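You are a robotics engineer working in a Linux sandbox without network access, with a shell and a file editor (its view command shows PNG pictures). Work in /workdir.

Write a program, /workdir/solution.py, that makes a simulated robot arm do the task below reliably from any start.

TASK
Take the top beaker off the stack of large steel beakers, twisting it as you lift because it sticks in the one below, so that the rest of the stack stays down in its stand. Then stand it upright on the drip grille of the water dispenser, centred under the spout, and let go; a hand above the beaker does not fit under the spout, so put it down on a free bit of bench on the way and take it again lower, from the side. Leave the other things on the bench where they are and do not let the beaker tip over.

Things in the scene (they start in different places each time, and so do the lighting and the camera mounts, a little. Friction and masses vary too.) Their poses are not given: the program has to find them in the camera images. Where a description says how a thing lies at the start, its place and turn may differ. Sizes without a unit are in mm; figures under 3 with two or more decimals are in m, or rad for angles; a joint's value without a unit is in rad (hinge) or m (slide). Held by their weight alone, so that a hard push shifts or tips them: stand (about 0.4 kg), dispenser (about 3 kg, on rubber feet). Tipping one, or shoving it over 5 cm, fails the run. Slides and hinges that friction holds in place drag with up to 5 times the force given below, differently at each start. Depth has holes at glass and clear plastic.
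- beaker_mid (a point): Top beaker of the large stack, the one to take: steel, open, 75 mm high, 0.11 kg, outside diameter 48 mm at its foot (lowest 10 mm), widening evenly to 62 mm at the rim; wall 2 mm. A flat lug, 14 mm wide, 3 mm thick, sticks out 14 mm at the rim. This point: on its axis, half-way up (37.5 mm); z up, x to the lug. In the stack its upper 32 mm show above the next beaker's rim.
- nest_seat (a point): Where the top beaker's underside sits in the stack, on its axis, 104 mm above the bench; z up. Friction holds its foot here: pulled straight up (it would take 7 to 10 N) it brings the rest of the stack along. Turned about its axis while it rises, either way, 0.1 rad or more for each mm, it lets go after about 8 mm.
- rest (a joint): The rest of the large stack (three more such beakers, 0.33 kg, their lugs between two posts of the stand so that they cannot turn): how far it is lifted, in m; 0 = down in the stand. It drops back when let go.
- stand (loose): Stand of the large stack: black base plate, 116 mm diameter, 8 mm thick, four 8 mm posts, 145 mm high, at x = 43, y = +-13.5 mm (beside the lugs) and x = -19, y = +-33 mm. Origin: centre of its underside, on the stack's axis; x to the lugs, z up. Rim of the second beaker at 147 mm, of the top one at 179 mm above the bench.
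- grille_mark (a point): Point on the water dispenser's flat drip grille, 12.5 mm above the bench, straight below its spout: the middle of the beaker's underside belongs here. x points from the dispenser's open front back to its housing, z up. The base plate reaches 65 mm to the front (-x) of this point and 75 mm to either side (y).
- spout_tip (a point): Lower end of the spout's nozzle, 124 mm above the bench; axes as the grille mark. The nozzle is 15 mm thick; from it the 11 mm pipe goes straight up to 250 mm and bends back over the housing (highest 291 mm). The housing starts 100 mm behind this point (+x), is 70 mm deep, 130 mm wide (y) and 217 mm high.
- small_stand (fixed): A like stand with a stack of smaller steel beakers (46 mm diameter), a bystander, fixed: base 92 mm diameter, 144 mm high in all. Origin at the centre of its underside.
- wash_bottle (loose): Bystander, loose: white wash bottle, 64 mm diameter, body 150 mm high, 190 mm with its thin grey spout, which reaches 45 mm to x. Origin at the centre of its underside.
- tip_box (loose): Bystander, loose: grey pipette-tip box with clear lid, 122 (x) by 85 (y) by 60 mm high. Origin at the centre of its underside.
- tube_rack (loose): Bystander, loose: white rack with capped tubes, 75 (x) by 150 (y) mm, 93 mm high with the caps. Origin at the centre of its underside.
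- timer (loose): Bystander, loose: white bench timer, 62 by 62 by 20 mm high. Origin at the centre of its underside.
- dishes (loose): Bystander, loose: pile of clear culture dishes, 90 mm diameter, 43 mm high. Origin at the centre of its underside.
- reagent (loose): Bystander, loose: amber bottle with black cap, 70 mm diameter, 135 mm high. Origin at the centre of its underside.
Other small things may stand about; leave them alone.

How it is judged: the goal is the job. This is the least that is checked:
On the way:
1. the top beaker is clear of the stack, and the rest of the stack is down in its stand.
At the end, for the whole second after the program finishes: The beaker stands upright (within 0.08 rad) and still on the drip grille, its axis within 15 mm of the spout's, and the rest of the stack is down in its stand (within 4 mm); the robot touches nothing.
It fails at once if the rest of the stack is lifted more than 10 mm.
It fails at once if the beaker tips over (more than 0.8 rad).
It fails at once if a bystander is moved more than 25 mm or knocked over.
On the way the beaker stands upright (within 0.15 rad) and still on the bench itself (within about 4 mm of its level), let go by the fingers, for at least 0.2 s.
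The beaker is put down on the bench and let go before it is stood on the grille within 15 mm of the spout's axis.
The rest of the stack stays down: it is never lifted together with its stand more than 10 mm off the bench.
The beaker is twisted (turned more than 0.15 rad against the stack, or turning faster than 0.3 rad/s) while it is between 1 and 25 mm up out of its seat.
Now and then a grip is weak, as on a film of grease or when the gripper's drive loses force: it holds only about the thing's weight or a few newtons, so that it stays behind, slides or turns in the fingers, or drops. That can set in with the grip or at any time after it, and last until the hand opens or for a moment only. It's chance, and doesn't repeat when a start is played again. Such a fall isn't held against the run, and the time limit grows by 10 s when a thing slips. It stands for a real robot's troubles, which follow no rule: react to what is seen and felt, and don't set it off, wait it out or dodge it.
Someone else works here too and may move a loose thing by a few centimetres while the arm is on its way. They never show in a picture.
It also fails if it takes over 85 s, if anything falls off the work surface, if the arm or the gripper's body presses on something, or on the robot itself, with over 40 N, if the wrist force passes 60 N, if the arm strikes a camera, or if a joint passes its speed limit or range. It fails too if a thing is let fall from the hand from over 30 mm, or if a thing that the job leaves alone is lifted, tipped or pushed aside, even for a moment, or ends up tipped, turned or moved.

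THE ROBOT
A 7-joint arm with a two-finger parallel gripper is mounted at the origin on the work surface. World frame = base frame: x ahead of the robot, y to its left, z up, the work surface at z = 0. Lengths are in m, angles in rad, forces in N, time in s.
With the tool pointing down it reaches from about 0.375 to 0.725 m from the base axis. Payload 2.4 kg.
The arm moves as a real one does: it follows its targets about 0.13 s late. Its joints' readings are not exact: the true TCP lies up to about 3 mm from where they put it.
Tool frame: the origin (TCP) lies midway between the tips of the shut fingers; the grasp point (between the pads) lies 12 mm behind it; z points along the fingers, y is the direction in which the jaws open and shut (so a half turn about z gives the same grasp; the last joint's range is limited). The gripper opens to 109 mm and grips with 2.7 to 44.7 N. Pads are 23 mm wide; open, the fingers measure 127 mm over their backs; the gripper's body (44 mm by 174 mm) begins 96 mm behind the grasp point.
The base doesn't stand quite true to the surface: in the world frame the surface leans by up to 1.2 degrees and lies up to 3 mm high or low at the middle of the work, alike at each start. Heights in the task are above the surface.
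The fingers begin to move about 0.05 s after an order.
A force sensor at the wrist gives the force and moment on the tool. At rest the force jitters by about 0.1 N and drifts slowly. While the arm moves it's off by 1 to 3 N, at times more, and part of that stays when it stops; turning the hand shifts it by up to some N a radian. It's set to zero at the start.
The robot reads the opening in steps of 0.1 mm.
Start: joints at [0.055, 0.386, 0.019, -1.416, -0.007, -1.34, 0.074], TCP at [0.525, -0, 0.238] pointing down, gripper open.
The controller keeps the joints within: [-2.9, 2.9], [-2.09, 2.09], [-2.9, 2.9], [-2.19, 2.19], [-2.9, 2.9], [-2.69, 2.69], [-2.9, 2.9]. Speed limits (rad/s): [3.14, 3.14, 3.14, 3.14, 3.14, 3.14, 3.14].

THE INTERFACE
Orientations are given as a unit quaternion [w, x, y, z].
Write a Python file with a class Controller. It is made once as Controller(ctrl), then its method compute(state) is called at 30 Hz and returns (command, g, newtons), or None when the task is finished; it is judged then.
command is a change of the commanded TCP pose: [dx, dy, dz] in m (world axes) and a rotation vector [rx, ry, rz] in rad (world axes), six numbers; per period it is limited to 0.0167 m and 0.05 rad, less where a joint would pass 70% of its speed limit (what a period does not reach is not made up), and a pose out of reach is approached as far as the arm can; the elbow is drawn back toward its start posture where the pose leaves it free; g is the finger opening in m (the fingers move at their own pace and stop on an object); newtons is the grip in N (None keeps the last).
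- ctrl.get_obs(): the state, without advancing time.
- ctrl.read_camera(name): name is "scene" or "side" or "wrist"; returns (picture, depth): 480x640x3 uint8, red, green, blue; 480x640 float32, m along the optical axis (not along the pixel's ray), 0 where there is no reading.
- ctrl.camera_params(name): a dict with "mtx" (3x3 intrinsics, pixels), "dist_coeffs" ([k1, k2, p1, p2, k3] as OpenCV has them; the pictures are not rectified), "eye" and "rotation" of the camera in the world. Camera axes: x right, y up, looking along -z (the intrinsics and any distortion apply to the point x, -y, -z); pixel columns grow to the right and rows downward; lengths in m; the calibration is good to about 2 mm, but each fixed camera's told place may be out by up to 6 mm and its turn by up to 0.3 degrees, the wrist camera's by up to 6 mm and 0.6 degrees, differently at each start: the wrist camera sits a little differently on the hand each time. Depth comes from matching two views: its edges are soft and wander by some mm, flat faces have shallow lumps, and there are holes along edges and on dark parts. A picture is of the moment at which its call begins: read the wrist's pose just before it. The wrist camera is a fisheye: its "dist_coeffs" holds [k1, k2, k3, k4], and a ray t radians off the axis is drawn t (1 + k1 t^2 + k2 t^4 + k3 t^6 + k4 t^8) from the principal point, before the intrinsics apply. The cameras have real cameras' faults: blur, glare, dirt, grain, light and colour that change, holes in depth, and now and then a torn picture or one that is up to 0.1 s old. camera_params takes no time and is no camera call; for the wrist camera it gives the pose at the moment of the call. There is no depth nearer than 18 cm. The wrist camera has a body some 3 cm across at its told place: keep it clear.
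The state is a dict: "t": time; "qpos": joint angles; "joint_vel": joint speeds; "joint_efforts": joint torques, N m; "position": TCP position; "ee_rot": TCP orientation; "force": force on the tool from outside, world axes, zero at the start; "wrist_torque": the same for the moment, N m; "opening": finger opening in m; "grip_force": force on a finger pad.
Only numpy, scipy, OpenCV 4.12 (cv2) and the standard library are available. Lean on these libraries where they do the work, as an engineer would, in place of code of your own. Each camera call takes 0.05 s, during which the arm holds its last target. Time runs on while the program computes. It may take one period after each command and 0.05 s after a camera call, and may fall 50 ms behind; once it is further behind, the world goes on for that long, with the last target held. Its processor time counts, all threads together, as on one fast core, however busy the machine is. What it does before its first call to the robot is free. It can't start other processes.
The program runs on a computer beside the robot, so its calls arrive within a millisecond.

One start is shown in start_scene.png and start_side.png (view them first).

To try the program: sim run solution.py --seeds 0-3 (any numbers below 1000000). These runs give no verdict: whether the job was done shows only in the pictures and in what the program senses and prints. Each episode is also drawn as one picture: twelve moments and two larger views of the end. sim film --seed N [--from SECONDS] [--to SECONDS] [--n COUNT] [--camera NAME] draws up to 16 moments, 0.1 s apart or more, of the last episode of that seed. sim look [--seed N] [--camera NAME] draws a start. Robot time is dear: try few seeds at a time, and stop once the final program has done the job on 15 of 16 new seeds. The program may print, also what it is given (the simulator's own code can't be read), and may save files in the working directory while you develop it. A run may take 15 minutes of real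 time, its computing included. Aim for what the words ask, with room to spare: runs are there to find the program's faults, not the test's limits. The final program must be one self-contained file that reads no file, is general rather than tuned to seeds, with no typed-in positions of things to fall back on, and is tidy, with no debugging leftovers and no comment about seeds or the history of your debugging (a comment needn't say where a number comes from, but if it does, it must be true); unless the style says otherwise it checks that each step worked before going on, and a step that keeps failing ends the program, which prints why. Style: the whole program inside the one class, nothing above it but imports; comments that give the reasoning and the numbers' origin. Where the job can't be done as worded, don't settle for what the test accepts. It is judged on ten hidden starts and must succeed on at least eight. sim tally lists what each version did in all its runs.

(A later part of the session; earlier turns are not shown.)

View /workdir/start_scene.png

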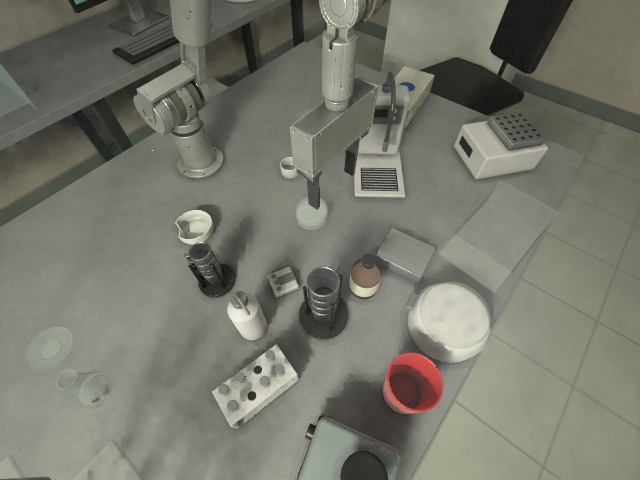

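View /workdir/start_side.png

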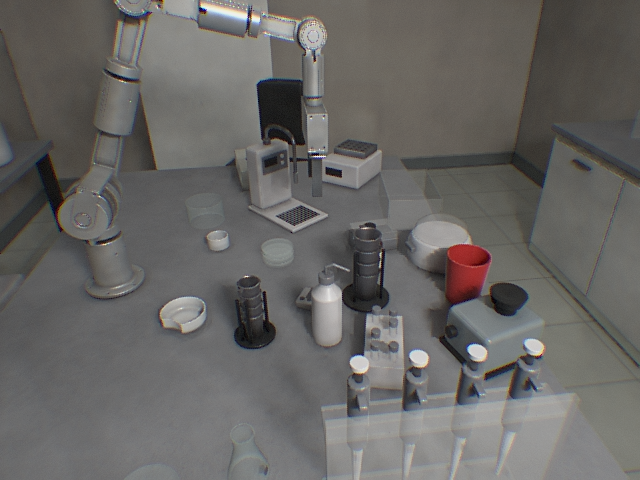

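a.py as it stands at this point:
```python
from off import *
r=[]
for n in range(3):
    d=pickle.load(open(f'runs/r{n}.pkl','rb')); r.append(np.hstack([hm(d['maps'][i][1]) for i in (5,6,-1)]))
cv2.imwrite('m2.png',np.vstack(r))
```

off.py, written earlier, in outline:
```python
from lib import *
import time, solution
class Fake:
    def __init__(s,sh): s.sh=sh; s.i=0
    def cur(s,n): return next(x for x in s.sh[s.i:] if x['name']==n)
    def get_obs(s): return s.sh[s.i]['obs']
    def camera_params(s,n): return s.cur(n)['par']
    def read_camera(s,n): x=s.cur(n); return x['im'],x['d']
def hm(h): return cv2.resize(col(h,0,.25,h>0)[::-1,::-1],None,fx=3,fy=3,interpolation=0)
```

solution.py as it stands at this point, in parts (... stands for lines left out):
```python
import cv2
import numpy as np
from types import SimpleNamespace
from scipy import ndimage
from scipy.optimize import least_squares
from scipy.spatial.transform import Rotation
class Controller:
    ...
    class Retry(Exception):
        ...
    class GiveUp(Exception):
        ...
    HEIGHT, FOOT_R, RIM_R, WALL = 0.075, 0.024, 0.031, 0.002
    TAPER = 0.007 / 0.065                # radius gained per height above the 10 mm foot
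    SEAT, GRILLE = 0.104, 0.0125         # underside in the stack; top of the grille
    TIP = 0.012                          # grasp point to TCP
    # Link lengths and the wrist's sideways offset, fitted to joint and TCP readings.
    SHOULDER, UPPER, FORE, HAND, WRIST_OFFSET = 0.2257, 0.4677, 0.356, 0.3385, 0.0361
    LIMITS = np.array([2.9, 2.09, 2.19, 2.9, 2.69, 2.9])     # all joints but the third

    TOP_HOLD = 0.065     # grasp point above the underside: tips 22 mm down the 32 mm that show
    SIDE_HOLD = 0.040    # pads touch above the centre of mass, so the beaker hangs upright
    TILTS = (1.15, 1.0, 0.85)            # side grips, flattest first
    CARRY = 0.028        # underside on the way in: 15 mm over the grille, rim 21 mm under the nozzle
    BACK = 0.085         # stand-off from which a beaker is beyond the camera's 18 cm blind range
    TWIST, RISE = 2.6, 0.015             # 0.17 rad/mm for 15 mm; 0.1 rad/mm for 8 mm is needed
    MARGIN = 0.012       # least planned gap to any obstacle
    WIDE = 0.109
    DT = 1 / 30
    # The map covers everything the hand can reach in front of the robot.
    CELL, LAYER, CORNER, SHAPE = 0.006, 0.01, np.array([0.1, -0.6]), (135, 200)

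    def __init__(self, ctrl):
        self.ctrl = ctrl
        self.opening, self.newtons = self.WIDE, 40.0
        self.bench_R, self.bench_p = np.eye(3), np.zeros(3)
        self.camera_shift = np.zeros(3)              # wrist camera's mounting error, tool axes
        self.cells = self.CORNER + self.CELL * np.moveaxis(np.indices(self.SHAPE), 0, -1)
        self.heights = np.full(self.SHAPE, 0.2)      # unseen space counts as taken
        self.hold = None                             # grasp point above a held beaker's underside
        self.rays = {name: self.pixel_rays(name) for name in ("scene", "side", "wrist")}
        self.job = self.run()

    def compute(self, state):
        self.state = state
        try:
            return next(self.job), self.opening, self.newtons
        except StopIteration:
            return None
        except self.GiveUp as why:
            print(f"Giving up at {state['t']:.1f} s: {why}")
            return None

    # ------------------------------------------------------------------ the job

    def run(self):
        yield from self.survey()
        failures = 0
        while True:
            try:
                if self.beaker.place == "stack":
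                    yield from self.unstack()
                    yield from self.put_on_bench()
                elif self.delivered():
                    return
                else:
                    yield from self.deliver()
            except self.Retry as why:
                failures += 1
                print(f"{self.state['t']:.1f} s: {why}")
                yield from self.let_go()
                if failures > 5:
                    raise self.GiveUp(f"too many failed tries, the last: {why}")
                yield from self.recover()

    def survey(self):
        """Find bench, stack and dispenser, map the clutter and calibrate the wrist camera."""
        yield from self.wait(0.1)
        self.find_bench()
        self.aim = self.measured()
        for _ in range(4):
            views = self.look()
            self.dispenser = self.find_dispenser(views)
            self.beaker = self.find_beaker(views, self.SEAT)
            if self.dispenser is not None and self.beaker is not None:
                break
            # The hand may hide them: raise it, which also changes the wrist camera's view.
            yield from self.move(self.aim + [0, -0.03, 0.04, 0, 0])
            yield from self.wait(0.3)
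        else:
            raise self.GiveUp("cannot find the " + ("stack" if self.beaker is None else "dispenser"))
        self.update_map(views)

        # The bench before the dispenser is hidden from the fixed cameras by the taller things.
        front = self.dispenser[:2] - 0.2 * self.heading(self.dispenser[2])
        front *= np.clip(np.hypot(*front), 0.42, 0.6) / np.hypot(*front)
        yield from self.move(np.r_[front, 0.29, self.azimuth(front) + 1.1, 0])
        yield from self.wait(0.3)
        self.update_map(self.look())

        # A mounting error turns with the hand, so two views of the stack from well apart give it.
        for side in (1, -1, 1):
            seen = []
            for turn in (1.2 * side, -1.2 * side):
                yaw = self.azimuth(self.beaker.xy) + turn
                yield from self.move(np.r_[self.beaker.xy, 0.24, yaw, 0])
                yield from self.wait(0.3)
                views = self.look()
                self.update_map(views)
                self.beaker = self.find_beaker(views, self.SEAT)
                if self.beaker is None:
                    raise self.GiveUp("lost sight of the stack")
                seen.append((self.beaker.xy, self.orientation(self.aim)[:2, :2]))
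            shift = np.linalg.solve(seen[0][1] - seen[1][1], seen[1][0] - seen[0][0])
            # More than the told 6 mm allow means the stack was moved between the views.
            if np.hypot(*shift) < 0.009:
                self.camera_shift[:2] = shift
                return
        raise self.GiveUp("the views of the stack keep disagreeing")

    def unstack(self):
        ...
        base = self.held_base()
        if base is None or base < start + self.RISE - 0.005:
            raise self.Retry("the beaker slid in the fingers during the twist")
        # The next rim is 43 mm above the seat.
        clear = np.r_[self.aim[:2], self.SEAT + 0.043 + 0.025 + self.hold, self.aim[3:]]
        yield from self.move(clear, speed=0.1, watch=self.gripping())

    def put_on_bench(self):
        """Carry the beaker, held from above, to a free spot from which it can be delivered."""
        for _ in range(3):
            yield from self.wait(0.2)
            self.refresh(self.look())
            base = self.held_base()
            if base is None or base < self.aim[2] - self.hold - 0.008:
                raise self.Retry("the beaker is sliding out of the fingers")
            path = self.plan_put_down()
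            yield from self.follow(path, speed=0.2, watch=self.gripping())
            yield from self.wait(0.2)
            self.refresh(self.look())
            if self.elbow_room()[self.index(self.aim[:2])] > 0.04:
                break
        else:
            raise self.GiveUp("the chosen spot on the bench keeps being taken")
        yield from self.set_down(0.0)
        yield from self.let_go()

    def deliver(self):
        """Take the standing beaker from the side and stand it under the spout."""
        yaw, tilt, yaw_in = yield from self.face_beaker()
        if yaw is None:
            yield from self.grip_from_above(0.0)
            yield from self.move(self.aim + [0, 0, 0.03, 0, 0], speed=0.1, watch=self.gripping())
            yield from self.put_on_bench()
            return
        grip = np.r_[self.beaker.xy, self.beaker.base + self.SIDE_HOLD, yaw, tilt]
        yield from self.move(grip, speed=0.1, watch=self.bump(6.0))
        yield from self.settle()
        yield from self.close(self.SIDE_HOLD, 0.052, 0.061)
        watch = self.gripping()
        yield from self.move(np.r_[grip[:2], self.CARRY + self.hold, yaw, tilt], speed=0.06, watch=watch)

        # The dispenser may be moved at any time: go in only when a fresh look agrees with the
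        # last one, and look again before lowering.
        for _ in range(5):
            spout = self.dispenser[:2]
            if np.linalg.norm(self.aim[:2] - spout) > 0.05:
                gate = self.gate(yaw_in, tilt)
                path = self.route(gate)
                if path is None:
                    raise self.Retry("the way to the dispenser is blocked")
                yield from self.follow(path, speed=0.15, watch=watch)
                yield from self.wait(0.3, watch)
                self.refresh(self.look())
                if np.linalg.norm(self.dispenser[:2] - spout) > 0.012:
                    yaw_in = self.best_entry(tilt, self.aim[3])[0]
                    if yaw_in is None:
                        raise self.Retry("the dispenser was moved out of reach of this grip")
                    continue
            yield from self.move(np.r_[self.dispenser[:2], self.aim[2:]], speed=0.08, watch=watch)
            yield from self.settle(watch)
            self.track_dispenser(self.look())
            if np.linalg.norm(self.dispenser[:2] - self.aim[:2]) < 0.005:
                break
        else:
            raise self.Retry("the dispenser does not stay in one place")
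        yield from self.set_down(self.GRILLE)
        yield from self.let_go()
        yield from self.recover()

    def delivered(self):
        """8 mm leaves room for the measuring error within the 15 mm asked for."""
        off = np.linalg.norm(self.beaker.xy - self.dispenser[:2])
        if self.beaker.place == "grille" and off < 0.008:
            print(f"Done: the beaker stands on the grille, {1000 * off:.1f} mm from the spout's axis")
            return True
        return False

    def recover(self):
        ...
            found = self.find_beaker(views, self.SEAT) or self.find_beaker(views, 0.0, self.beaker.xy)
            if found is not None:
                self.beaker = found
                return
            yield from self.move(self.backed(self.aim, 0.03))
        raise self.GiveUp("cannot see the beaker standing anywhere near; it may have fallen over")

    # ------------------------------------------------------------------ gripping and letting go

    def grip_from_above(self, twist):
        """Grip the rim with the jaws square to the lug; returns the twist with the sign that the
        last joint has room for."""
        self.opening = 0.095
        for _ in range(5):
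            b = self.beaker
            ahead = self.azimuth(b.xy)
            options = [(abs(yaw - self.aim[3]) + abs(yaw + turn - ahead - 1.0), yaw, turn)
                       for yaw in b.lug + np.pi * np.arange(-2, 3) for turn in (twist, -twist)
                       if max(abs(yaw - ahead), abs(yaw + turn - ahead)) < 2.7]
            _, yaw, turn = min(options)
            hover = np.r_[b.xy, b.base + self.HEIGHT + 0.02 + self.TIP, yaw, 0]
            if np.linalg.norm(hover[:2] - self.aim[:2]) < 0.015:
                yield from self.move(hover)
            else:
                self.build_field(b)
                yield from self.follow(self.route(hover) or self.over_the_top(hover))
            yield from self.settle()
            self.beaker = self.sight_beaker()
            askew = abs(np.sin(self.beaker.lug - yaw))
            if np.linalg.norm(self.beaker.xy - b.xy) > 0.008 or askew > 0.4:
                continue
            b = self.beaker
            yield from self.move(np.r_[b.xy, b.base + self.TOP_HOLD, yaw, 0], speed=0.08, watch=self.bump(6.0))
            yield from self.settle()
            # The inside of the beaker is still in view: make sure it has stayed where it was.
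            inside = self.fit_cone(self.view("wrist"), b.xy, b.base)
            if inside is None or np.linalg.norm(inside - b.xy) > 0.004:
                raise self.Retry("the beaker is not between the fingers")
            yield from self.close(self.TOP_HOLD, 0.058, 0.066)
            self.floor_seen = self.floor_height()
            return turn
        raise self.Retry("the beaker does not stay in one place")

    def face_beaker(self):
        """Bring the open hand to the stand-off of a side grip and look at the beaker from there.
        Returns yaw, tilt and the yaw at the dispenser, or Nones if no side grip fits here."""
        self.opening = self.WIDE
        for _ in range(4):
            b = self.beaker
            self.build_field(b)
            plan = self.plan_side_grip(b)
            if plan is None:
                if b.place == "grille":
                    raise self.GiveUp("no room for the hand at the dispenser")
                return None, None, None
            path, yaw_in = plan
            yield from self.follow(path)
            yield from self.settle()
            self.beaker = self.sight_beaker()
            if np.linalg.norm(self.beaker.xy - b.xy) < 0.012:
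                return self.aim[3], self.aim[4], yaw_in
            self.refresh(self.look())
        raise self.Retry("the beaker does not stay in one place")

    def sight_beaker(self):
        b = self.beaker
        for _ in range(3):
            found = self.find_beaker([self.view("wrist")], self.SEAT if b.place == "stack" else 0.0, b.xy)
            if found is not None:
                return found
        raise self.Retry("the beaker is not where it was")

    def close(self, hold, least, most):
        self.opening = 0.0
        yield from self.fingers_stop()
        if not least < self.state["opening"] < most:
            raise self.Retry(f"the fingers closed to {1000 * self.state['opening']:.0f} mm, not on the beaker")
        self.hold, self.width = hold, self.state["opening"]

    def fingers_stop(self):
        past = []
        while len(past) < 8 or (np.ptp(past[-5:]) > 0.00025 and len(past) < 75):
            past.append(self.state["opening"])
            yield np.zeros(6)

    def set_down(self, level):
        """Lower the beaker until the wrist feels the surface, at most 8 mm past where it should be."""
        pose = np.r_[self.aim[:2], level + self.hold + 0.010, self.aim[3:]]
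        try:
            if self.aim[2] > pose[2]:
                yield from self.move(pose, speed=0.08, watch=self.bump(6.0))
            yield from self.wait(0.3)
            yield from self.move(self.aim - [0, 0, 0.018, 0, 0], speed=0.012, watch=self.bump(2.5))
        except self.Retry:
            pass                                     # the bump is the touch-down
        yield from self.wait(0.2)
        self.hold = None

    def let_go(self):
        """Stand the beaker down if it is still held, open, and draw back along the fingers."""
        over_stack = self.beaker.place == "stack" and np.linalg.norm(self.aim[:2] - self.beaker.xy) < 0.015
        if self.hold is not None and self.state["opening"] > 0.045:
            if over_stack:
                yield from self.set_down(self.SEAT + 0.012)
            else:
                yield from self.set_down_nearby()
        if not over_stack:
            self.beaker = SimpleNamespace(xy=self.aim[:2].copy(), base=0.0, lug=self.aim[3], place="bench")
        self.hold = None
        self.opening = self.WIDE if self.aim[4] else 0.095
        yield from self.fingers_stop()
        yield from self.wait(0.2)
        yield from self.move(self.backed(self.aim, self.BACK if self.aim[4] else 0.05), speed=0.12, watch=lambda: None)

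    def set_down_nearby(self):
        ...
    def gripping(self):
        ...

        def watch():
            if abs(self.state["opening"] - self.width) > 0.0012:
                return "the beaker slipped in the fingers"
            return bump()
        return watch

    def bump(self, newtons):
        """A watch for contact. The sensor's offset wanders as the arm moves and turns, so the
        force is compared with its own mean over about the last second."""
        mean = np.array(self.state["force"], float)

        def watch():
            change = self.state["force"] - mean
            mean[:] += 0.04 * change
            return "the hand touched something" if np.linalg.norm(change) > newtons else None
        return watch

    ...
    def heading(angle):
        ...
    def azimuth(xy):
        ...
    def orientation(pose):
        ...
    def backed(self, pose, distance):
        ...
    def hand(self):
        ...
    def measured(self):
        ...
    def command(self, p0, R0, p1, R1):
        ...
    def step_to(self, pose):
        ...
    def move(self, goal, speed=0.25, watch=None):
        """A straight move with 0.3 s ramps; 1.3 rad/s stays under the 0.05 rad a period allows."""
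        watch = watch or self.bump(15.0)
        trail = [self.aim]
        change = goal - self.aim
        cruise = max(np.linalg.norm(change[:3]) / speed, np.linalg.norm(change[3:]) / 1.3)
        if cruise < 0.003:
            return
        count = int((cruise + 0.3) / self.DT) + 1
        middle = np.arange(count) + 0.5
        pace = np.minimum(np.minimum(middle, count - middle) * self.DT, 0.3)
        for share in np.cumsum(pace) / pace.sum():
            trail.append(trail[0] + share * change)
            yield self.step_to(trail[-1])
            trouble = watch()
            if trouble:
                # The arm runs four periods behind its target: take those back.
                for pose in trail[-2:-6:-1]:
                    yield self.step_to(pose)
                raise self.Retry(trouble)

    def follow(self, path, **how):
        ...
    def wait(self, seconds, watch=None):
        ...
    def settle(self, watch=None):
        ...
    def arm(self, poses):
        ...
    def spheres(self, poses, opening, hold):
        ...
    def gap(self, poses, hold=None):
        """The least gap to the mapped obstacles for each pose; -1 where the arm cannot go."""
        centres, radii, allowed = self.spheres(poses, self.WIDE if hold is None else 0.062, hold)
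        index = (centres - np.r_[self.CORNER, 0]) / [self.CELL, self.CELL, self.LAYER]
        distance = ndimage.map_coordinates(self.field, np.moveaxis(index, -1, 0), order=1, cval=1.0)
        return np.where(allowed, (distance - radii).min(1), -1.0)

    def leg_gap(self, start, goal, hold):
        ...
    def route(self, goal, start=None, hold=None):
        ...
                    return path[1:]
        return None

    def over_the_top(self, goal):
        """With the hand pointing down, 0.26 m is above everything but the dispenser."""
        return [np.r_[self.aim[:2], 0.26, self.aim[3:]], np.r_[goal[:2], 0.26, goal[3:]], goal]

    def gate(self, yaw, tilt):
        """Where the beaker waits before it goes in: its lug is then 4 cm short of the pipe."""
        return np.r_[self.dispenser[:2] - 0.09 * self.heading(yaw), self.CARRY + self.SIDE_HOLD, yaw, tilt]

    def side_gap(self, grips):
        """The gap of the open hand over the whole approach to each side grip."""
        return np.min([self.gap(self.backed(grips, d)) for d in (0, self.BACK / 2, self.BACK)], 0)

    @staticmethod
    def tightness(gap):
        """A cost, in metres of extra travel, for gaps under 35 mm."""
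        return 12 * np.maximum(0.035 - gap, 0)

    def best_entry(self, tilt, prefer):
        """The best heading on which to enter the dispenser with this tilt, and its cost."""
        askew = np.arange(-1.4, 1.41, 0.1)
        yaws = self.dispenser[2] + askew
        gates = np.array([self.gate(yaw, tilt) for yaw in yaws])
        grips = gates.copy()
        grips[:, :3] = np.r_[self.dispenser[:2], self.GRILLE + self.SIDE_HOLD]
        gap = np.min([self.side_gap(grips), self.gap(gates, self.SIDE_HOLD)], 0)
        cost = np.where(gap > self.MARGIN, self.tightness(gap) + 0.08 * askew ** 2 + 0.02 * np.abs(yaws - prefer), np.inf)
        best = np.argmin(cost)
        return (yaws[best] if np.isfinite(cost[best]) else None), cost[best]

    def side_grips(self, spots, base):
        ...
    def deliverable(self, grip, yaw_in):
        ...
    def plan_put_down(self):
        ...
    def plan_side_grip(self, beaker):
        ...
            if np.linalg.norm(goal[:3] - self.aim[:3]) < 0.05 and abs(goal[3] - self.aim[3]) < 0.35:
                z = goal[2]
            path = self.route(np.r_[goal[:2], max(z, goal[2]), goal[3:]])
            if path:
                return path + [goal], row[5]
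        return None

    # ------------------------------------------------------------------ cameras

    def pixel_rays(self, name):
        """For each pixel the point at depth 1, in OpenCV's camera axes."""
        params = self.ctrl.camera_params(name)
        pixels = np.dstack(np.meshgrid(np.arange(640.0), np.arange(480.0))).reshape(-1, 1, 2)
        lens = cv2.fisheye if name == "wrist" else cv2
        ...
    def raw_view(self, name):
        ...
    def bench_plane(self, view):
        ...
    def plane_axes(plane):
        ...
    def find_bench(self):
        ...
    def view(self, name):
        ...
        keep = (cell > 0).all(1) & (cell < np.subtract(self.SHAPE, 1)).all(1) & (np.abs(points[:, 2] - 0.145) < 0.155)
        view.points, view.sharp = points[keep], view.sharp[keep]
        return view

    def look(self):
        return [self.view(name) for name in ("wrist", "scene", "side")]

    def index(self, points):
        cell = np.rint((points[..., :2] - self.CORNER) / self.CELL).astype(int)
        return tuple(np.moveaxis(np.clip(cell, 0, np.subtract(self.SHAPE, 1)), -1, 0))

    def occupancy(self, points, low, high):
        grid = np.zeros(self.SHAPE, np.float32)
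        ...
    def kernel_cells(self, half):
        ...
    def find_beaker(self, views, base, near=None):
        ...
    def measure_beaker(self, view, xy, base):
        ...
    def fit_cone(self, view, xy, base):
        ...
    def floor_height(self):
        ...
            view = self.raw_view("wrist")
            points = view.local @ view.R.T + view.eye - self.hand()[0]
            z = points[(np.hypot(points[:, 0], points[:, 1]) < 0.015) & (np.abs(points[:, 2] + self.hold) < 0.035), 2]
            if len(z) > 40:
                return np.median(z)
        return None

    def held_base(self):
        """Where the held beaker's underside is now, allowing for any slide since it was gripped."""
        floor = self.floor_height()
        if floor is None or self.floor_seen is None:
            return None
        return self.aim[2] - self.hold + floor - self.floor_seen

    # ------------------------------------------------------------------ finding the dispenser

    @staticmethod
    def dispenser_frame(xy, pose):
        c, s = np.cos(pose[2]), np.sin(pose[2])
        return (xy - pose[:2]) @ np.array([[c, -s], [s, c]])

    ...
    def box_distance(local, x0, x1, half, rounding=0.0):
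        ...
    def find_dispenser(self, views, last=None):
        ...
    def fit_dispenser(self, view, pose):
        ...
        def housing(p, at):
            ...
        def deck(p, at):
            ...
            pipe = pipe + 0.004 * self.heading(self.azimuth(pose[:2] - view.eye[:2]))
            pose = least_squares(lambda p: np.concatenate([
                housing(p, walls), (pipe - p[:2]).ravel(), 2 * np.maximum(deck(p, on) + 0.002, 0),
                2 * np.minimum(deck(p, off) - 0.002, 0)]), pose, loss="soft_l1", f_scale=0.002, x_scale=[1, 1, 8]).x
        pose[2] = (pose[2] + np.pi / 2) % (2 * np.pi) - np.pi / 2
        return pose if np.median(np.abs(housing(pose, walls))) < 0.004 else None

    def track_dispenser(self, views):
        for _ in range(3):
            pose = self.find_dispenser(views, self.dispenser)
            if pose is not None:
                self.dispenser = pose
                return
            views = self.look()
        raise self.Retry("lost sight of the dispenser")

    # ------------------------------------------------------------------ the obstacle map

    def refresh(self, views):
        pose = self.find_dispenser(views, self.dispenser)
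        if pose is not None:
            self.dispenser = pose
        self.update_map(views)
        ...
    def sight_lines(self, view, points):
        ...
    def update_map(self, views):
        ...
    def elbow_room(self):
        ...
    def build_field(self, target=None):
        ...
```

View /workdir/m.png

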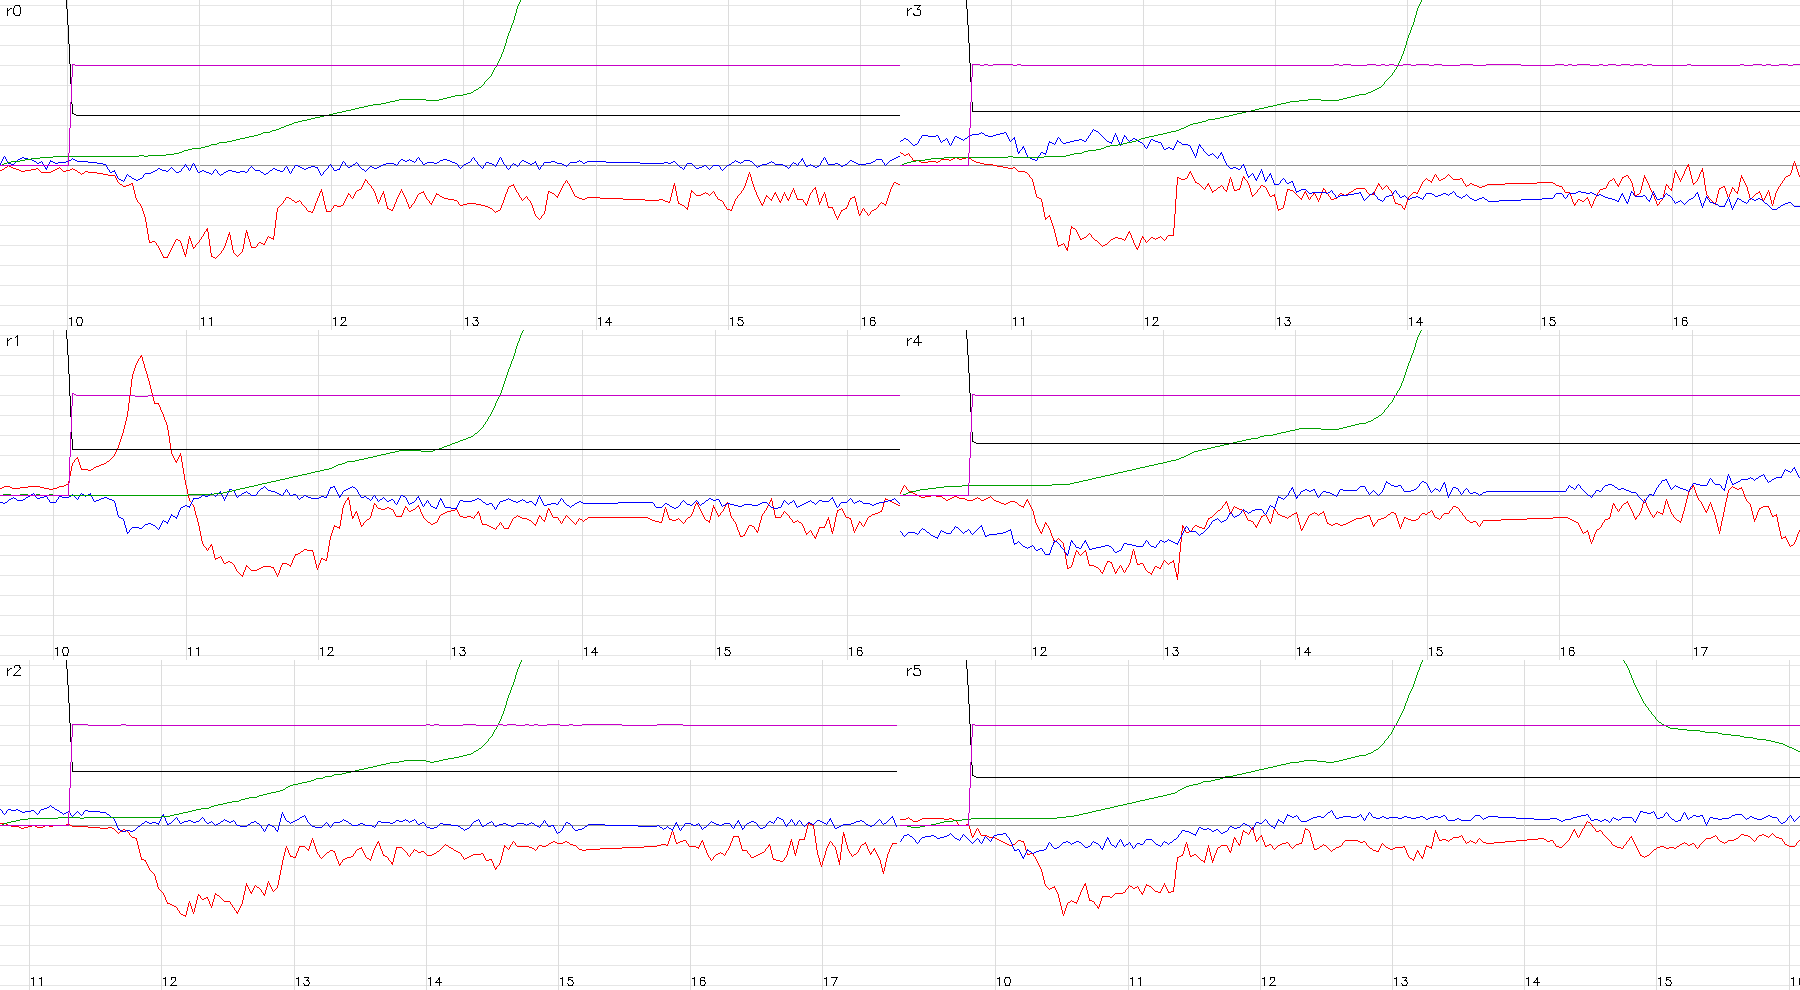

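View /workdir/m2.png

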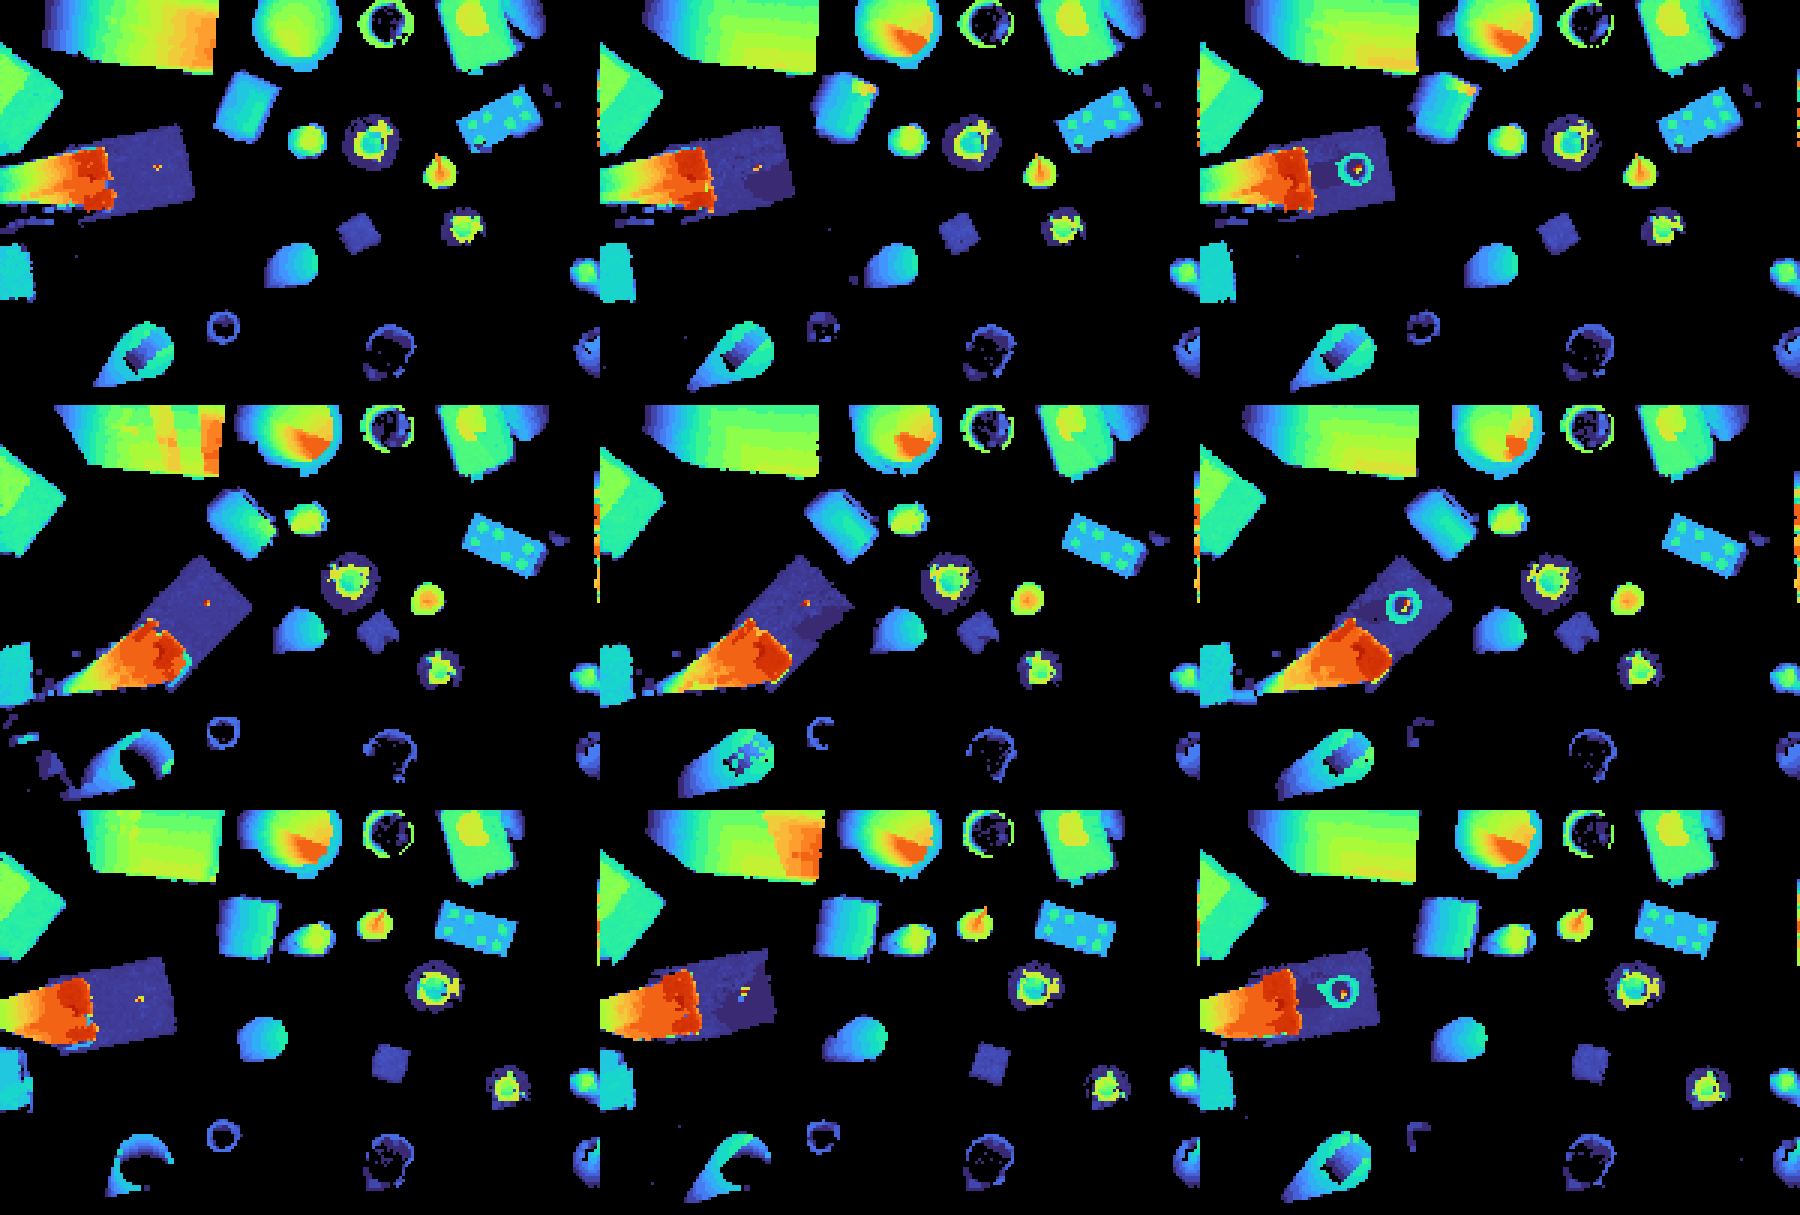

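```bash
cd /workdir; python3 - <<'E'
s=open('solution.py').read()
def between(a,b,new):
    global s
    i=s.index(a); j=s.index(b,i); s=s[:i]+new+s[j:]
def rep(a,b):
    global s
    assert s.count(a)==1,(a,s.count(a)); s=s.replace(a,b)

rep("TILTS = (1.15, 1.0, 0.85)            # side grips, flattest first",
    "TILTS = (1.15, 1.0, 0.87, 0.76, 0.68)    # side grips, flattest first; steeper, the camera nears the pipe")
rep("    WIDE = 0.109\n","    WIDE, NARROW = 0.109, 0.095          # openings from the side and from above\n    NEWTONS = 40.0       # the seat's 10 N of friction must not turn the beaker in the fingers\n")
rep("self.opening, self.newtons = self.WIDE, 40.0","self.opening = self.WIDE")
rep("self.opening, self.newtons\n","self.opening, self.NEWTONS\n")
rep("        except self.GiveUp as why:","        except (self.GiveUp, self.Retry) as why:")
between("    def run(self):","    def survey(self):",'''    def run(self):
        yield from self.survey()
        for attempt in range(6):
            try:
                if attempt:
                    yield from self.let_go()
                if self.beaker.place == "stack":
                    yield from self.unstack()
                    yield from self.put_on_bench()
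                if not self.delivered():
                    yield from self.deliver()
                if not self.delivered():
                    raise self.Retry("the beaker does not stand under the spout")
                print(f"Done: the beaker stands on the grille, {1000 * self.off_spout():.1f} mm from the spout's axis")
                return
            except self.Retry as why:
                print(f"{self.state['t']:.1f} s: {why}")
        yield from self.let_go()
        raise self.GiveUp("six tries in a row have failed")

''')
between("        # A mounting error turns","    def put_on_bench",'''        yield from self.calibrate()

    def calibrate(self):
        """The wrist camera's mounting error turns with the hand, so two views of the stack from
        headings well apart give it, provided the stack stood still in between."""
        for side in (1, -1, 1):
            seen = []
            for turn in (1.2 * side, -1.2 * side):
                yield from self.move(np.r_[self.beaker.xy, 0.24, self.azimuth(self.beaker.xy) + turn, 0])
                views = yield from self.still_look()
                self.update_map(views)
                self.beaker = self.sight_beaker()
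                fixed = [self.fit_cone(view, self.beaker.xy, self.SEAT) for view in views[1:]]
                seen.append((self.beaker.xy, self.orientation(self.aim)[:2, :2], fixed))
            (xy0, R0, fixed0), (xy1, R1, fixed1) = seen
            shift = np.linalg.solve(R0 - R1, xy1 - xy0)
            drift = [np.linalg.norm(a - b) for a, b in zip(fixed0, fixed1) if a is not None and b is not None]
            # The told 6 mm and the fits' own errors stay under 10 mm.
            if np.hypot(*shift) < 0.01 and min(drift, default=0) < 0.005:
                self.camera_shift[:2] = shift
                return
        raise self.GiveUp("the views of the stack keep disagreeing")

    def unstack(self):
        """Grip the top beaker, screw it up out of its seat and lift it clear of the stack."""
        turn = yield from self.grip_from_above(self.TWIST)
        yield from self.move(self.aim + [0, 0, self.RISE, turn, 0], watch=self.gripping())
        yield from self.wait(0.2)
        self.check_slide()
        # A trial pull of 5 mm, half of what the rest may rise: the beaker alone weighs 1.1 N, with
        # the rest hanging on 4.3 N.
        yield from self.move(self.aim + [0, 0, 0.005, 0, 0], watch=self.gripping())
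        yield from self.wait(0.1)
        if self.unloaded - (yield from self.weigh()) > 3.0:
            raise self.Retry("the rest of the stack is coming along")
        self.refresh(self.look())
        self.check_slide()

''')
between("    def put_on_bench","    # ------------------------------------------------------------------ gripping",'''    def put_on_bench(self):
        """Carry the beaker, held from above, to a free spot from which it can be delivered."""
        if self.beaker.place == "stack":
            underside = self.SEAT + 0.043 + 0.025    # the next rim is 43 mm above the seat
        else:
            underside = self.CARRY
        clear = np.r_[self.aim[:2], underside + self.hold, self.aim[3:]]
        for _ in range(3):
            yield from self.follow([clear] + self.plan_put_down(clear), watch=self.gripping())
            # Something may have been moved meanwhile; the hand waits 3 cm up to see.
            self.refresh((yield from self.still_look(self.gripping())))
            down = np.r_[self.aim[:2], self.hold, self.aim[3:]]
            if self.elbow_room()[self.index(down)] > 0.036 and self.gap(down[None])[0] > 0:
                break
            clear = self.aim
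        else:
            raise self.Retry("the chosen spot on the bench keeps being taken")
        yield from self.set_down(0.0)
        yield from self.let_go()
        if self.beaker.place == "stack":
            raise self.Retry("the beaker is still in the stack")

    def deliver(self):
        """Take the standing beaker from the side and stand it under the spout."""
        if not (yield from self.face_beaker()):
            # It stands where no side grip fits (it was moved, or set down in a hurry).
            yield from self.grip_from_above(0.0)
            yield from self.put_on_bench()
            if not (yield from self.face_beaker()):
                raise self.Retry("no room for a side grip")
        b = self.beaker
        yield from self.move(np.r_[b.xy, b.base + self.SIDE_HOLD, self.aim[3:]], speed=0.1, watch=self.bump(6.0))
        yield from self.settle()
        yield from self.close(self.SIDE_HOLD, 0.052, 0.061)
        watch = self.gripping()
        yield from self.move(np.r_[b.xy, self.CARRY + self.hold, self.aim[3:]], speed=0.06, watch=watch)

        # The dispenser may be moved at any time: look at the gate, and again before lowering.
        for _ in range(5):
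            spout = self.dispenser[:2]
            if np.linalg.norm(self.aim[:2] - spout) > 0.04:
                path = self.plan_entry(self.aim, self.entries(self.aim[4]))
                if path is None:
                    raise self.Retry("the way to the dispenser is blocked for this grip")
                yield from self.follow(path, speed=0.15, watch=watch)
                self.refresh((yield from self.still_look(watch)))
                if np.linalg.norm(self.dispenser[:2] - spout) > 0.012:
                    continue
            yield from self.move(np.r_[self.dispenser[:2], self.aim[2:]], speed=0.08, watch=watch)
            yield from self.settle(watch)
            self.track_dispenser()
            if np.linalg.norm(self.dispenser[:2] - self.aim[:2]) < 0.005:
                break
        else:
            raise self.Retry("the dispenser does not stay in one place")
        yield from self.set_down(self.GRILLE)
        yield from self.let_go()

    def off_spout(self):
        return np.linalg.norm(self.beaker.xy - self.dispenser[:2])

    def delivered(self):
        """8 mm leaves room for the measuring error within the 15 mm asked for."""
        return self.beaker.place == "grille" and self.off_spout() < 0.008

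''')
rep("        self.opening = 0.095\n        for","        self.opening = self.NARROW\n        for")
between("            if inside is None or","    def sight_beaker",'''            if inside is None or np.linalg.norm(inside - b.xy) > 0.005:
                raise self.Retry("the beaker is not between the fingers")
            self.unloaded = yield from self.weigh()
            yield from self.close(self.TOP_HOLD, 0.058, 0.066)
            self.floor_gripped = self.floor_height()
            return turn
        raise self.Retry("the beaker does not stay in one place")

    def face_beaker(self):
        """Bring the open hand to the stand-off of a side grip and look at the beaker from there.
        Returns False if no side grip fits where it stands."""
        self.opening = self.WIDE
        for _ in range(4):
            b = self.beaker
            self.build_field(b)
            path = self.plan_side_grip(b)
            if path is None:
                if b.place == "grille":
                    raise self.GiveUp("no room for the hand at the dispenser")
                return False
            yield from self.follow(path)
            yield from self.settle()
            self.beaker = self.sight_beaker()
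            if np.linalg.norm(self.beaker.xy - b.xy) < 0.012:
                return True
            self.refresh(self.look())
        raise self.Retry("the beaker does not stay in one place")

''')
rep('''        self.hold, self.width = hold, self.state["opening"]
''','''        self.hold, self.width = hold, self.state["opening"]
        # The beaker is no obstacle any more; the rest of the stack still is.
        own = np.linalg.norm(self.cells - self.aim[:2], axis=-1) < 0.052
        self.heights[own] = np.minimum(self.heights[own], 0.15 if self.beaker.place == "stack" else 0.0)
''')
between("    def set_down(self","    def bump(self",'''    def weigh(self):
        """The upward force on the resting hand."""
        readings = []
        for _ in range(5):
            yield np.zeros(6)
            readings.append(self.state["force"][2])
        return np.mean(readings)

    def set_down(self, level, slide=0.0):
        """Lower the beaker until the wrist feels the surface, at most 8 mm past where it should
        be. It may hang lower in the fingers by up to slide."""
        touch = np.r_[self.aim[:2], level + self.hold, self.aim[3:]]
        try:
            if self.aim[2] > touch[2] + 0.01 + slide:
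                yield from self.move(touch + [0, 0, 0.01 + slide, 0, 0], speed=0.15, watch=self.bump(6.0))
            yield from self.wait(0.3)
            yield from self.move(touch - [0, 0, 0.008, 0, 0], speed=0.012, watch=self.bump(2.5))
        except self.Retry:
            pass                                     # the bump is the touch-down
        yield from self.wait(0.2)
        self.open_here()

    def open_here(self):
        """From now on the beaker is looked for where the hand last had it."""
        self.beaker.xy, self.hold = self.aim[:2].copy(), None

    def let_go(self):
        """Stand the beaker down if it is still held, open, draw back along the fingers and look
        where the beaker stands."""
        if self.hold is not None and self.state["opening"] > 0.045:
            if self.beaker.place == "stack" and np.linalg.norm(self.aim[:2] - self.beaker.xy) < 0.012:
                yield from self.set_down(self.SEAT + 0.012)
            else:
                yield from self.set_down_nearby()
        elif self.hold is not None:
            self.open_here()
        from_side = self.aim[4] > 0
        self.opening = self.WIDE if from_side else self.NARROW
        yield from self.fingers_stop()
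        # Drawn back to the stand-off of its grip, the hand sees the whole beaker.
        rim = self.HEIGHT + (self.SEAT if self.beaker.place == "stack" else self.GRILLE)
        near = self.aim[2] < rim + 0.02 and np.linalg.norm(self.aim[:2] - self.beaker.xy) < 0.05
        if near:
            yield from self.move(self.backed(self.aim, self.BACK if from_side else 0.055), speed=0.12, watch=self.bump(25.0))
        for _ in range(3):
            views = yield from self.still_look()
            self.refresh(views)
            found = (self.find_beaker(views, 0.0, self.beaker.xy) or self.find_beaker(views, self.SEAT)
                     or self.find_beaker(views, 0.0))
            if found is not None:
                self.beaker = found
                return
            yield from self.follow(self.route(self.aim + [0, 0, 0.04, 0, 0]) or [])
        raise self.GiveUp("cannot see the beaker standing anywhere; it may have fallen over")

    def set_down_nearby(self):
        """Stand a slipping beaker on the nearest level place: free bench or the dispenser's plate."""
        from_side = self.aim[4] > 0
        # The cone widens upward, so a side grip's opening tells how far it has slid down.
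        slide = np.clip((self.state["opening"] - self.width) / (2 * self.TAPER), 0, 0.025) if from_side else 0.012
        local = self.dispenser_frame(self.cells, self.dispenser)
        on_plate = (np.abs(local) < [0.04, 0.05]).all(-1) & from_side
        level = (self.elbow_room() > 0.03) | on_plate
        distance = np.linalg.norm(self.cells[level] - self.aim[:2], axis=1)
        order = np.argsort(distance)[:600]
        spots, floors = self.cells[level][order], self.GRILLE * on_plate[level][order]
        downs = np.c_[spots, floors + self.hold, np.tile(self.aim[3:], (len(spots), 1))]
        for i in np.flatnonzero(self.gap(downs) > 0.006)[:60:4]:
            above = np.r_[spots[i], self.CARRY + slide + self.hold, self.aim[3:]]
            path = [] if distance[order[i]] < self.CELL else self.route(above)
            if path is not None:
                yield from self.follow(path, speed=0.2)
                yield from self.set_down(floors[i], slide)
                return
        raise self.GiveUp("nowhere to stand the beaker down")

    def gripping(self):
        """A watch for moves with the beaker in hand. In a sound grip the opening is steady to a
        few tenths of a millimetre."""
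        bump = self.bump(15.0)

        def watch():
            if abs(self.state["opening"] - self.width) > 0.0012:
                return "the beaker slipped in the fingers"
            if self.state["grip_force"] < 0.4 * self.NEWTONS:
                return "the grip has gone weak"
            return bump()
        return watch

    def check_slide(self):
        """The opening does not show a rim sliding down the pads, but the camera does (to 2 mm)."""
        floor = self.floor_height()
        if floor is None or self.floor_gripped is None or floor < self.floor_gripped - 0.006:
            raise self.Retry("the beaker has slid down in the fingers")

''')
rep('''1.3 rad/s stays under the 0.05 rad a period allows."""''','''1.3 rad/s of yaw stays under the 0.05 rad a period
        allows; tilting swings the whole arm, so it is kept to 0.8 rad/s."""''')
rep("np.linalg.norm(change[3:]) / 1.3)","np.linalg.norm(change[3:] / [1.3, 0.8]))")
rep('''        return np.where(allowed, (distance - radii).min(1), -1.0)''','''        for eye in self.fixed_eyes:
            distance = np.minimum(distance, np.linalg.norm(centres - eye, axis=-1) - 0.07)
        return np.where(allowed, (distance - radii).min(1), -1.0)''')
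rep('''        self.job = self.run()''','''        self.fixed_eyes = [np.array(ctrl.camera_params(name)["eye"]) for name in ("scene", "side")]
        self.job = self.run()''')
between("    def gate(self","    def side_gap","")
between("    def best_entry","    # ------------------------------------------------------------------ cameras",'''    def entries(self, tilt):
        """The ways in under the spout with this tilt: the gates, 65 mm from the spout, at which the
        beaker waits for a last look, and their costs. It may slide in sideways to the hand."""
        yaws = self.dispenser[2] + np.arange(-1.4, 1.41, 0.14)
        grips = np.array([(*self.dispenser[:2], self.GRILLE + self.SIDE_HOLD, yaw, tilt) for yaw in yaws])
        gap = self.side_gap(grips)
        grips, gap = grips[gap > self.MARGIN], gap[gap > self.MARGIN]
        if not len(grips):
            return grips, gap
        sideways = np.linspace(-1.8, 1.8, 9)
        under = np.repeat(grips, len(sideways), 0) + [0, 0, self.CARRY - self.GRILLE, 0, 0]
        gates = under.copy()
        gates[:, :2] -= 0.065 * self.heading(under[:, 3] + np.tile(sideways, len(grips)))
        gap = np.min([np.repeat(gap, len(sideways)), self.gap(gates, self.SIDE_HOLD), self.gap((gates + under) / 2)], 0)
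        cost = self.tightness(gap) + 0.08 * (gates[:, 3] - self.dispenser[2]) ** 2 + 0.01 * np.tile(sideways, len(grips)) ** 2
        return gates[gap > self.MARGIN], cost[gap > self.MARGIN]

    @staticmethod
    def entry_costs(grips, entries):
        """The cost of going in through each gate (columns) from each grip (rows)."""
        gates, cost = entries
        change = gates - grips[:, None]
        return cost + np.linalg.norm(change[..., :2], axis=-1) + 0.08 * np.abs(change[..., 3])

    def plan_entry(self, grip, entries):
        """The path of the lifted beaker from a side grip to the best gate, or None."""
        lifted = np.r_[grip[:2], self.CARRY + self.SIDE_HOLD, grip[3:]]
        for best in np.argsort(self.entry_costs(grip[None], entries)[0])[:9:3]:
            path = self.route(entries[0][best], lifted, self.SIDE_HOLD)
            if path:
                return path
        return None

    def side_grips(self, spots, base, step):
        """The side grips at these spots that leave room both there and at the dispenser, their
        costs, and the ways in for each tilt."""
        found, costs = [np.zeros((0, 5))], [np.zeros(0)]
        entries = {tilt: self.entries(tilt) for tilt in self.TILTS}
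        for rank, tilt in enumerate(self.TILTS):
            grips = np.array([(*xy, base + self.SIDE_HOLD, yaw, tilt) for xy in spots
                              for yaw in self.dispenser[2] + np.arange(-1.96, 1.41, step)])
            if len(grips) and len(entries[tilt][0]):
                grips = grips[self.gap(grips) > self.MARGIN]
                if len(grips):
                    gap = self.side_gap(grips)
                    cost = 0.07 * rank + self.tightness(gap) + self.entry_costs(grips, entries[tilt]).min(1)
                    found.append(grips[gap > self.MARGIN])
                    costs.append(cost[gap > self.MARGIN])
        return np.vstack(found), np.concatenate(costs), entries

    def plan_put_down(self, start):
        """The path to just above the best spot. The hand arrives with the side grip's heading,
        which leaves the lug pointing along it, out of the fingers' way."""
        room = self.elbow_room()
        local = self.dispenser_frame(self.cells, self.dispenser)
        apart = self.box_distance(local, 0.0, 0.17, 0.065)
        reach = np.linalg.norm(self.cells, axis=-1)
        usable = (room > 0.05) & (apart < 0.35) & (local[..., 0] < 0.1) & (reach > 0.38) & (reach < 0.7)
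        grips, cost, entries = self.side_grips(self.cells[::3, ::3][usable[::3, ::3]], 0.0, 0.28)
        if len(grips):
            downs = grips * [1, 1, 0, 1, 0] + [0, 0, self.hold, 0, 0]
            gap = np.minimum(self.gap(downs), self.gap(downs + [0, 0, 0.05, 0, 0]))
            # Prefer an open spot, and one where a dispenser moved by 5 cm still misses the hand.
            cell = self.index(grips)
            cost += self.tightness(gap) + 3 * np.maximum(0.075 - room[cell], 0) + 3 * np.maximum(0.14 - apart[cell], 0)
            for i in [i for i in np.argsort(cost) if gap[i] > self.MARGIN][:60:2]:
                path = self.route(downs[i] + [0, 0, 0.03, 0, 0], start)
                if path and self.plan_entry(grips[i], entries[grips[i, 4]]):
                    return path
        raise self.Retry("no free spot on the bench with room for the side grip")

    def plan_side_grip(self, beaker):
        """The path to the stand-off of the best side grip, or None."""
        grips, cost, entries = self.side_grips([beaker.xy], beaker.base, 0.14)
        # A lug that points back and sideways would lie in the way of a finger.
        lug = np.arccos(-np.cos(grips[:, 3] - beaker.lug))
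        cost += 0.4 * ((lug > 0.4) & (lug < 1.5)) + 0.05 * np.abs(grips[:, 3] - self.aim[3])
        for grip in grips[np.argsort(cost)[:15]]:
            goal = self.backed(grip, self.BACK)
            # Unless they are there already, the fingers stay above the rim until they are behind it.
            there = np.linalg.norm((goal - self.aim) / [0.04, 0.04, 0.04, 0.35, 0.35]) < 1
            above = np.r_[goal[:2], goal[2] if there else max(goal[2], beaker.base + self.HEIGHT + 0.04), goal[3:]]
            path = self.route(above)
            if path and (beaker.place == "grille" or self.plan_entry(grip, entries[grip[4]])):
                return path + [goal]
        return None

''')
rep('''    def index(self, points):''','''    def still_look(self, watch=None):
        """The arm comes to rest 0.13 s late, and a picture may be 0.1 s old."""
        yield from self.wait(0.3, watch)
        return self.look()

    def index(self, points):''')
rep('''            yield from self.wait(0.3)
        self.update_map(self.look())''' if False else '''        yield from self.wait(0.3)
        self.update_map(self.look())
''','''        self.update_map((yield from self.still_look()))''' + "\n")
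between("    def held_base","    # ------------------------------------------------------------------ finding the dispenser","")
between("    def track_dispenser","    # ------------------------------------------------------------------ the obstacle",'''    def track_dispenser(self):
        for _ in range(3):
            pose = self.find_dispenser(self.look(), self.dispenser)
            if pose is not None:
                self.dispenser = pose
                return
        raise self.Retry("lost sight of the dispenser")

''')
open('solution.py','w').write(s)
E
cat > a.py <<'E'
from off import *
import re
for n in range(6):
    d,f,c=load(n); c.heights=d['maps'][4][1]; ev=[e for e in d['ev'] if ' disp ' in e][1]; c.dispenser=np.array(list(map(float,re.search(r'\[(.*)\]',ev).group(1).split())))
    l=[l for l in d['log'] if l['t']<d['maps'][4][0]][-1]; c.aim=l['aim']; c.hold=.065; c.build_field()
    t=time.process_time(); p=c.plan_put_down(c.aim); t1=time.process_time(); c.aim=p[-1]+[0,0,.025,0,0]; c.hold=None
    b=solution.SimpleNamespace(xy=p[-1][:2],base=0,lug=p[-1][3],place='bench'); q=c.plan_side_grip(b); t2=time.process_time()
    g=c.backed(q[-1],-c.BACK); e=c.plan_entry(g,c.entries(g[4]))
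    print(n,c.dispenser,p[-2:],'\n   ',q[-3:],'\n   ',e[-2:],c.gap(np.array([g,e[-1]])),round(t1-t,2),round(t2-t1,2))
E
OMP_NUM_THREADS=1 python3 a.py | sed s/array//g
```

```text
0 [0.5836 0.2656 1.7624] [([0.37  , 0.228 , 0.237 , 1.7624, 0.    ]), ([0.37  , 0.228 , 0.095 , 1.7624, 0.    ])] 
    [([0.3836, 0.1578, 0.12  , 1.7624, 1.    ]), ([0.3836, 0.1578, 0.115 , 1.7624, 1.    ]), ([0.3836, 0.1578, 0.0859, 1.7624, 1.    ])] 
    [([0.5215, 0.2462, 0.068 , 1.2024, 1.    ]), ([0.5215, 0.2462, 0.068 , 1.2024, 1.    ])] [0.0371 0.0498] 0.19 0.03
1 [0.5047 0.1915 2.3771] [([0.388 , 0.102 , 0.237 , 2.3771, 0.    ]), ([0.388 , 0.102 , 0.095 , 2.3771, 0.    ])] 
    [([0.4242, 0.056 , 0.12  , 2.2371, 0.76  ]), ([0.4242, 0.056 , 0.115 , 2.2371, 0.76  ]), ([0.4242, 0.056 , 0.1016, 2.2371, 0.76  ])] 
    [([0.4636, 0.1411, 0.068 , 2.2371, 0.76  ]), ([0.4636, 0.1411, 0.068 , 2.2371, 0.76  ])] [0.0355 0.0304] 0.08 0.03
2 [0.5257 0.3213 1.7695] [([0.352 , 0.246 , 0.237 , 1.7695, 0.    ]), ([0.352 , 0.246 , 0.095 , 1.7695, 0.    ])] 
    [([0.3661, 0.1759, 0.12  , 1.7695, 1.    ]), ([0.3661, 0.1759, 0.115 , 1.7695, 1.    ]), ([0.3661, 0.1759, 0.0859, 1.7695, 1.    ])] 
    [([0.5095, 0.2583, 0.068 , 1.7695, 1.    ]), ([0.5095, 0.2583, 0.068 , 1.7695, 1.    ])] [0.042  0.0487] 0.19 0.03
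3 [0.5478 0.196  1.8749] [([ 0.532 , -0.042 ,  0.277 ,  0.7549,  0.    ]), ([ 0.532 , -0.042 ,  0.095 ,  0.7549,  0.    ])] 
    [([ 0.4799, -0.091 ,  0.12  ,  0.7549,  1.    ]), ([ 0.4799, -0.091 ,  0.115 ,  0.7549,  1.    ]), ([ 0.4799, -0.091 ,  0.0859,  0.7549,  1.    ])] 
    [([0.5227, 0.136 , 0.088 , 1.1749, 1.    ]), ([0.5227, 0.136 , 0.068 , 1.1749, 1.    ])] [0.0322 0.0259] 0.13 0.04
4 [0.5482 0.3684 1.8999] [([0.37  , 0.282 , 0.277 , 1.8999, 0.    ]), ([0.37  , 0.282 , 0.095 , 1.8999, 0.    ])] 
    [([0.3951, 0.2086, 0.12  , 1.8999, 1.15  ]), ([0.3951, 0.2086, 0.115 , 1.8999, 1.15  ]), ([0.3951, 0.2086, 0.0747, 1.8999, 1.15  ])] 
    [([0.4993, 0.3255, 0.068 , 1.6199, 1.15  ]), ([0.4993, 0.3255, 0.068 , 1.6199, 1.15  ])] [0.0452 0.0492] 0.38 0.04
5 [0.5343 0.2059 1.7687] [([0.37  , 0.21  , 0.237 , 1.7687, 0.    ]), ([0.37  , 0.21  , 0.095 , 1.7687, 0.    ])] 
    [([0.3815, 0.1526, 0.12  , 1.7687, 0.76  ]), ([0.3815, 0.1526, 0.115 , 1.7687, 0.76  ]), ([0.3815, 0.1526, 0.1016, 1.7687, 0.76  ])] 
    [([0.4718, 0.188 , 0.068 , 1.6287, 0.76  ]), ([0.4718, 0.188 , 0.068 , 1.6287, 0.76  ])] [0.04   0.0247] 0.06 0.02
```

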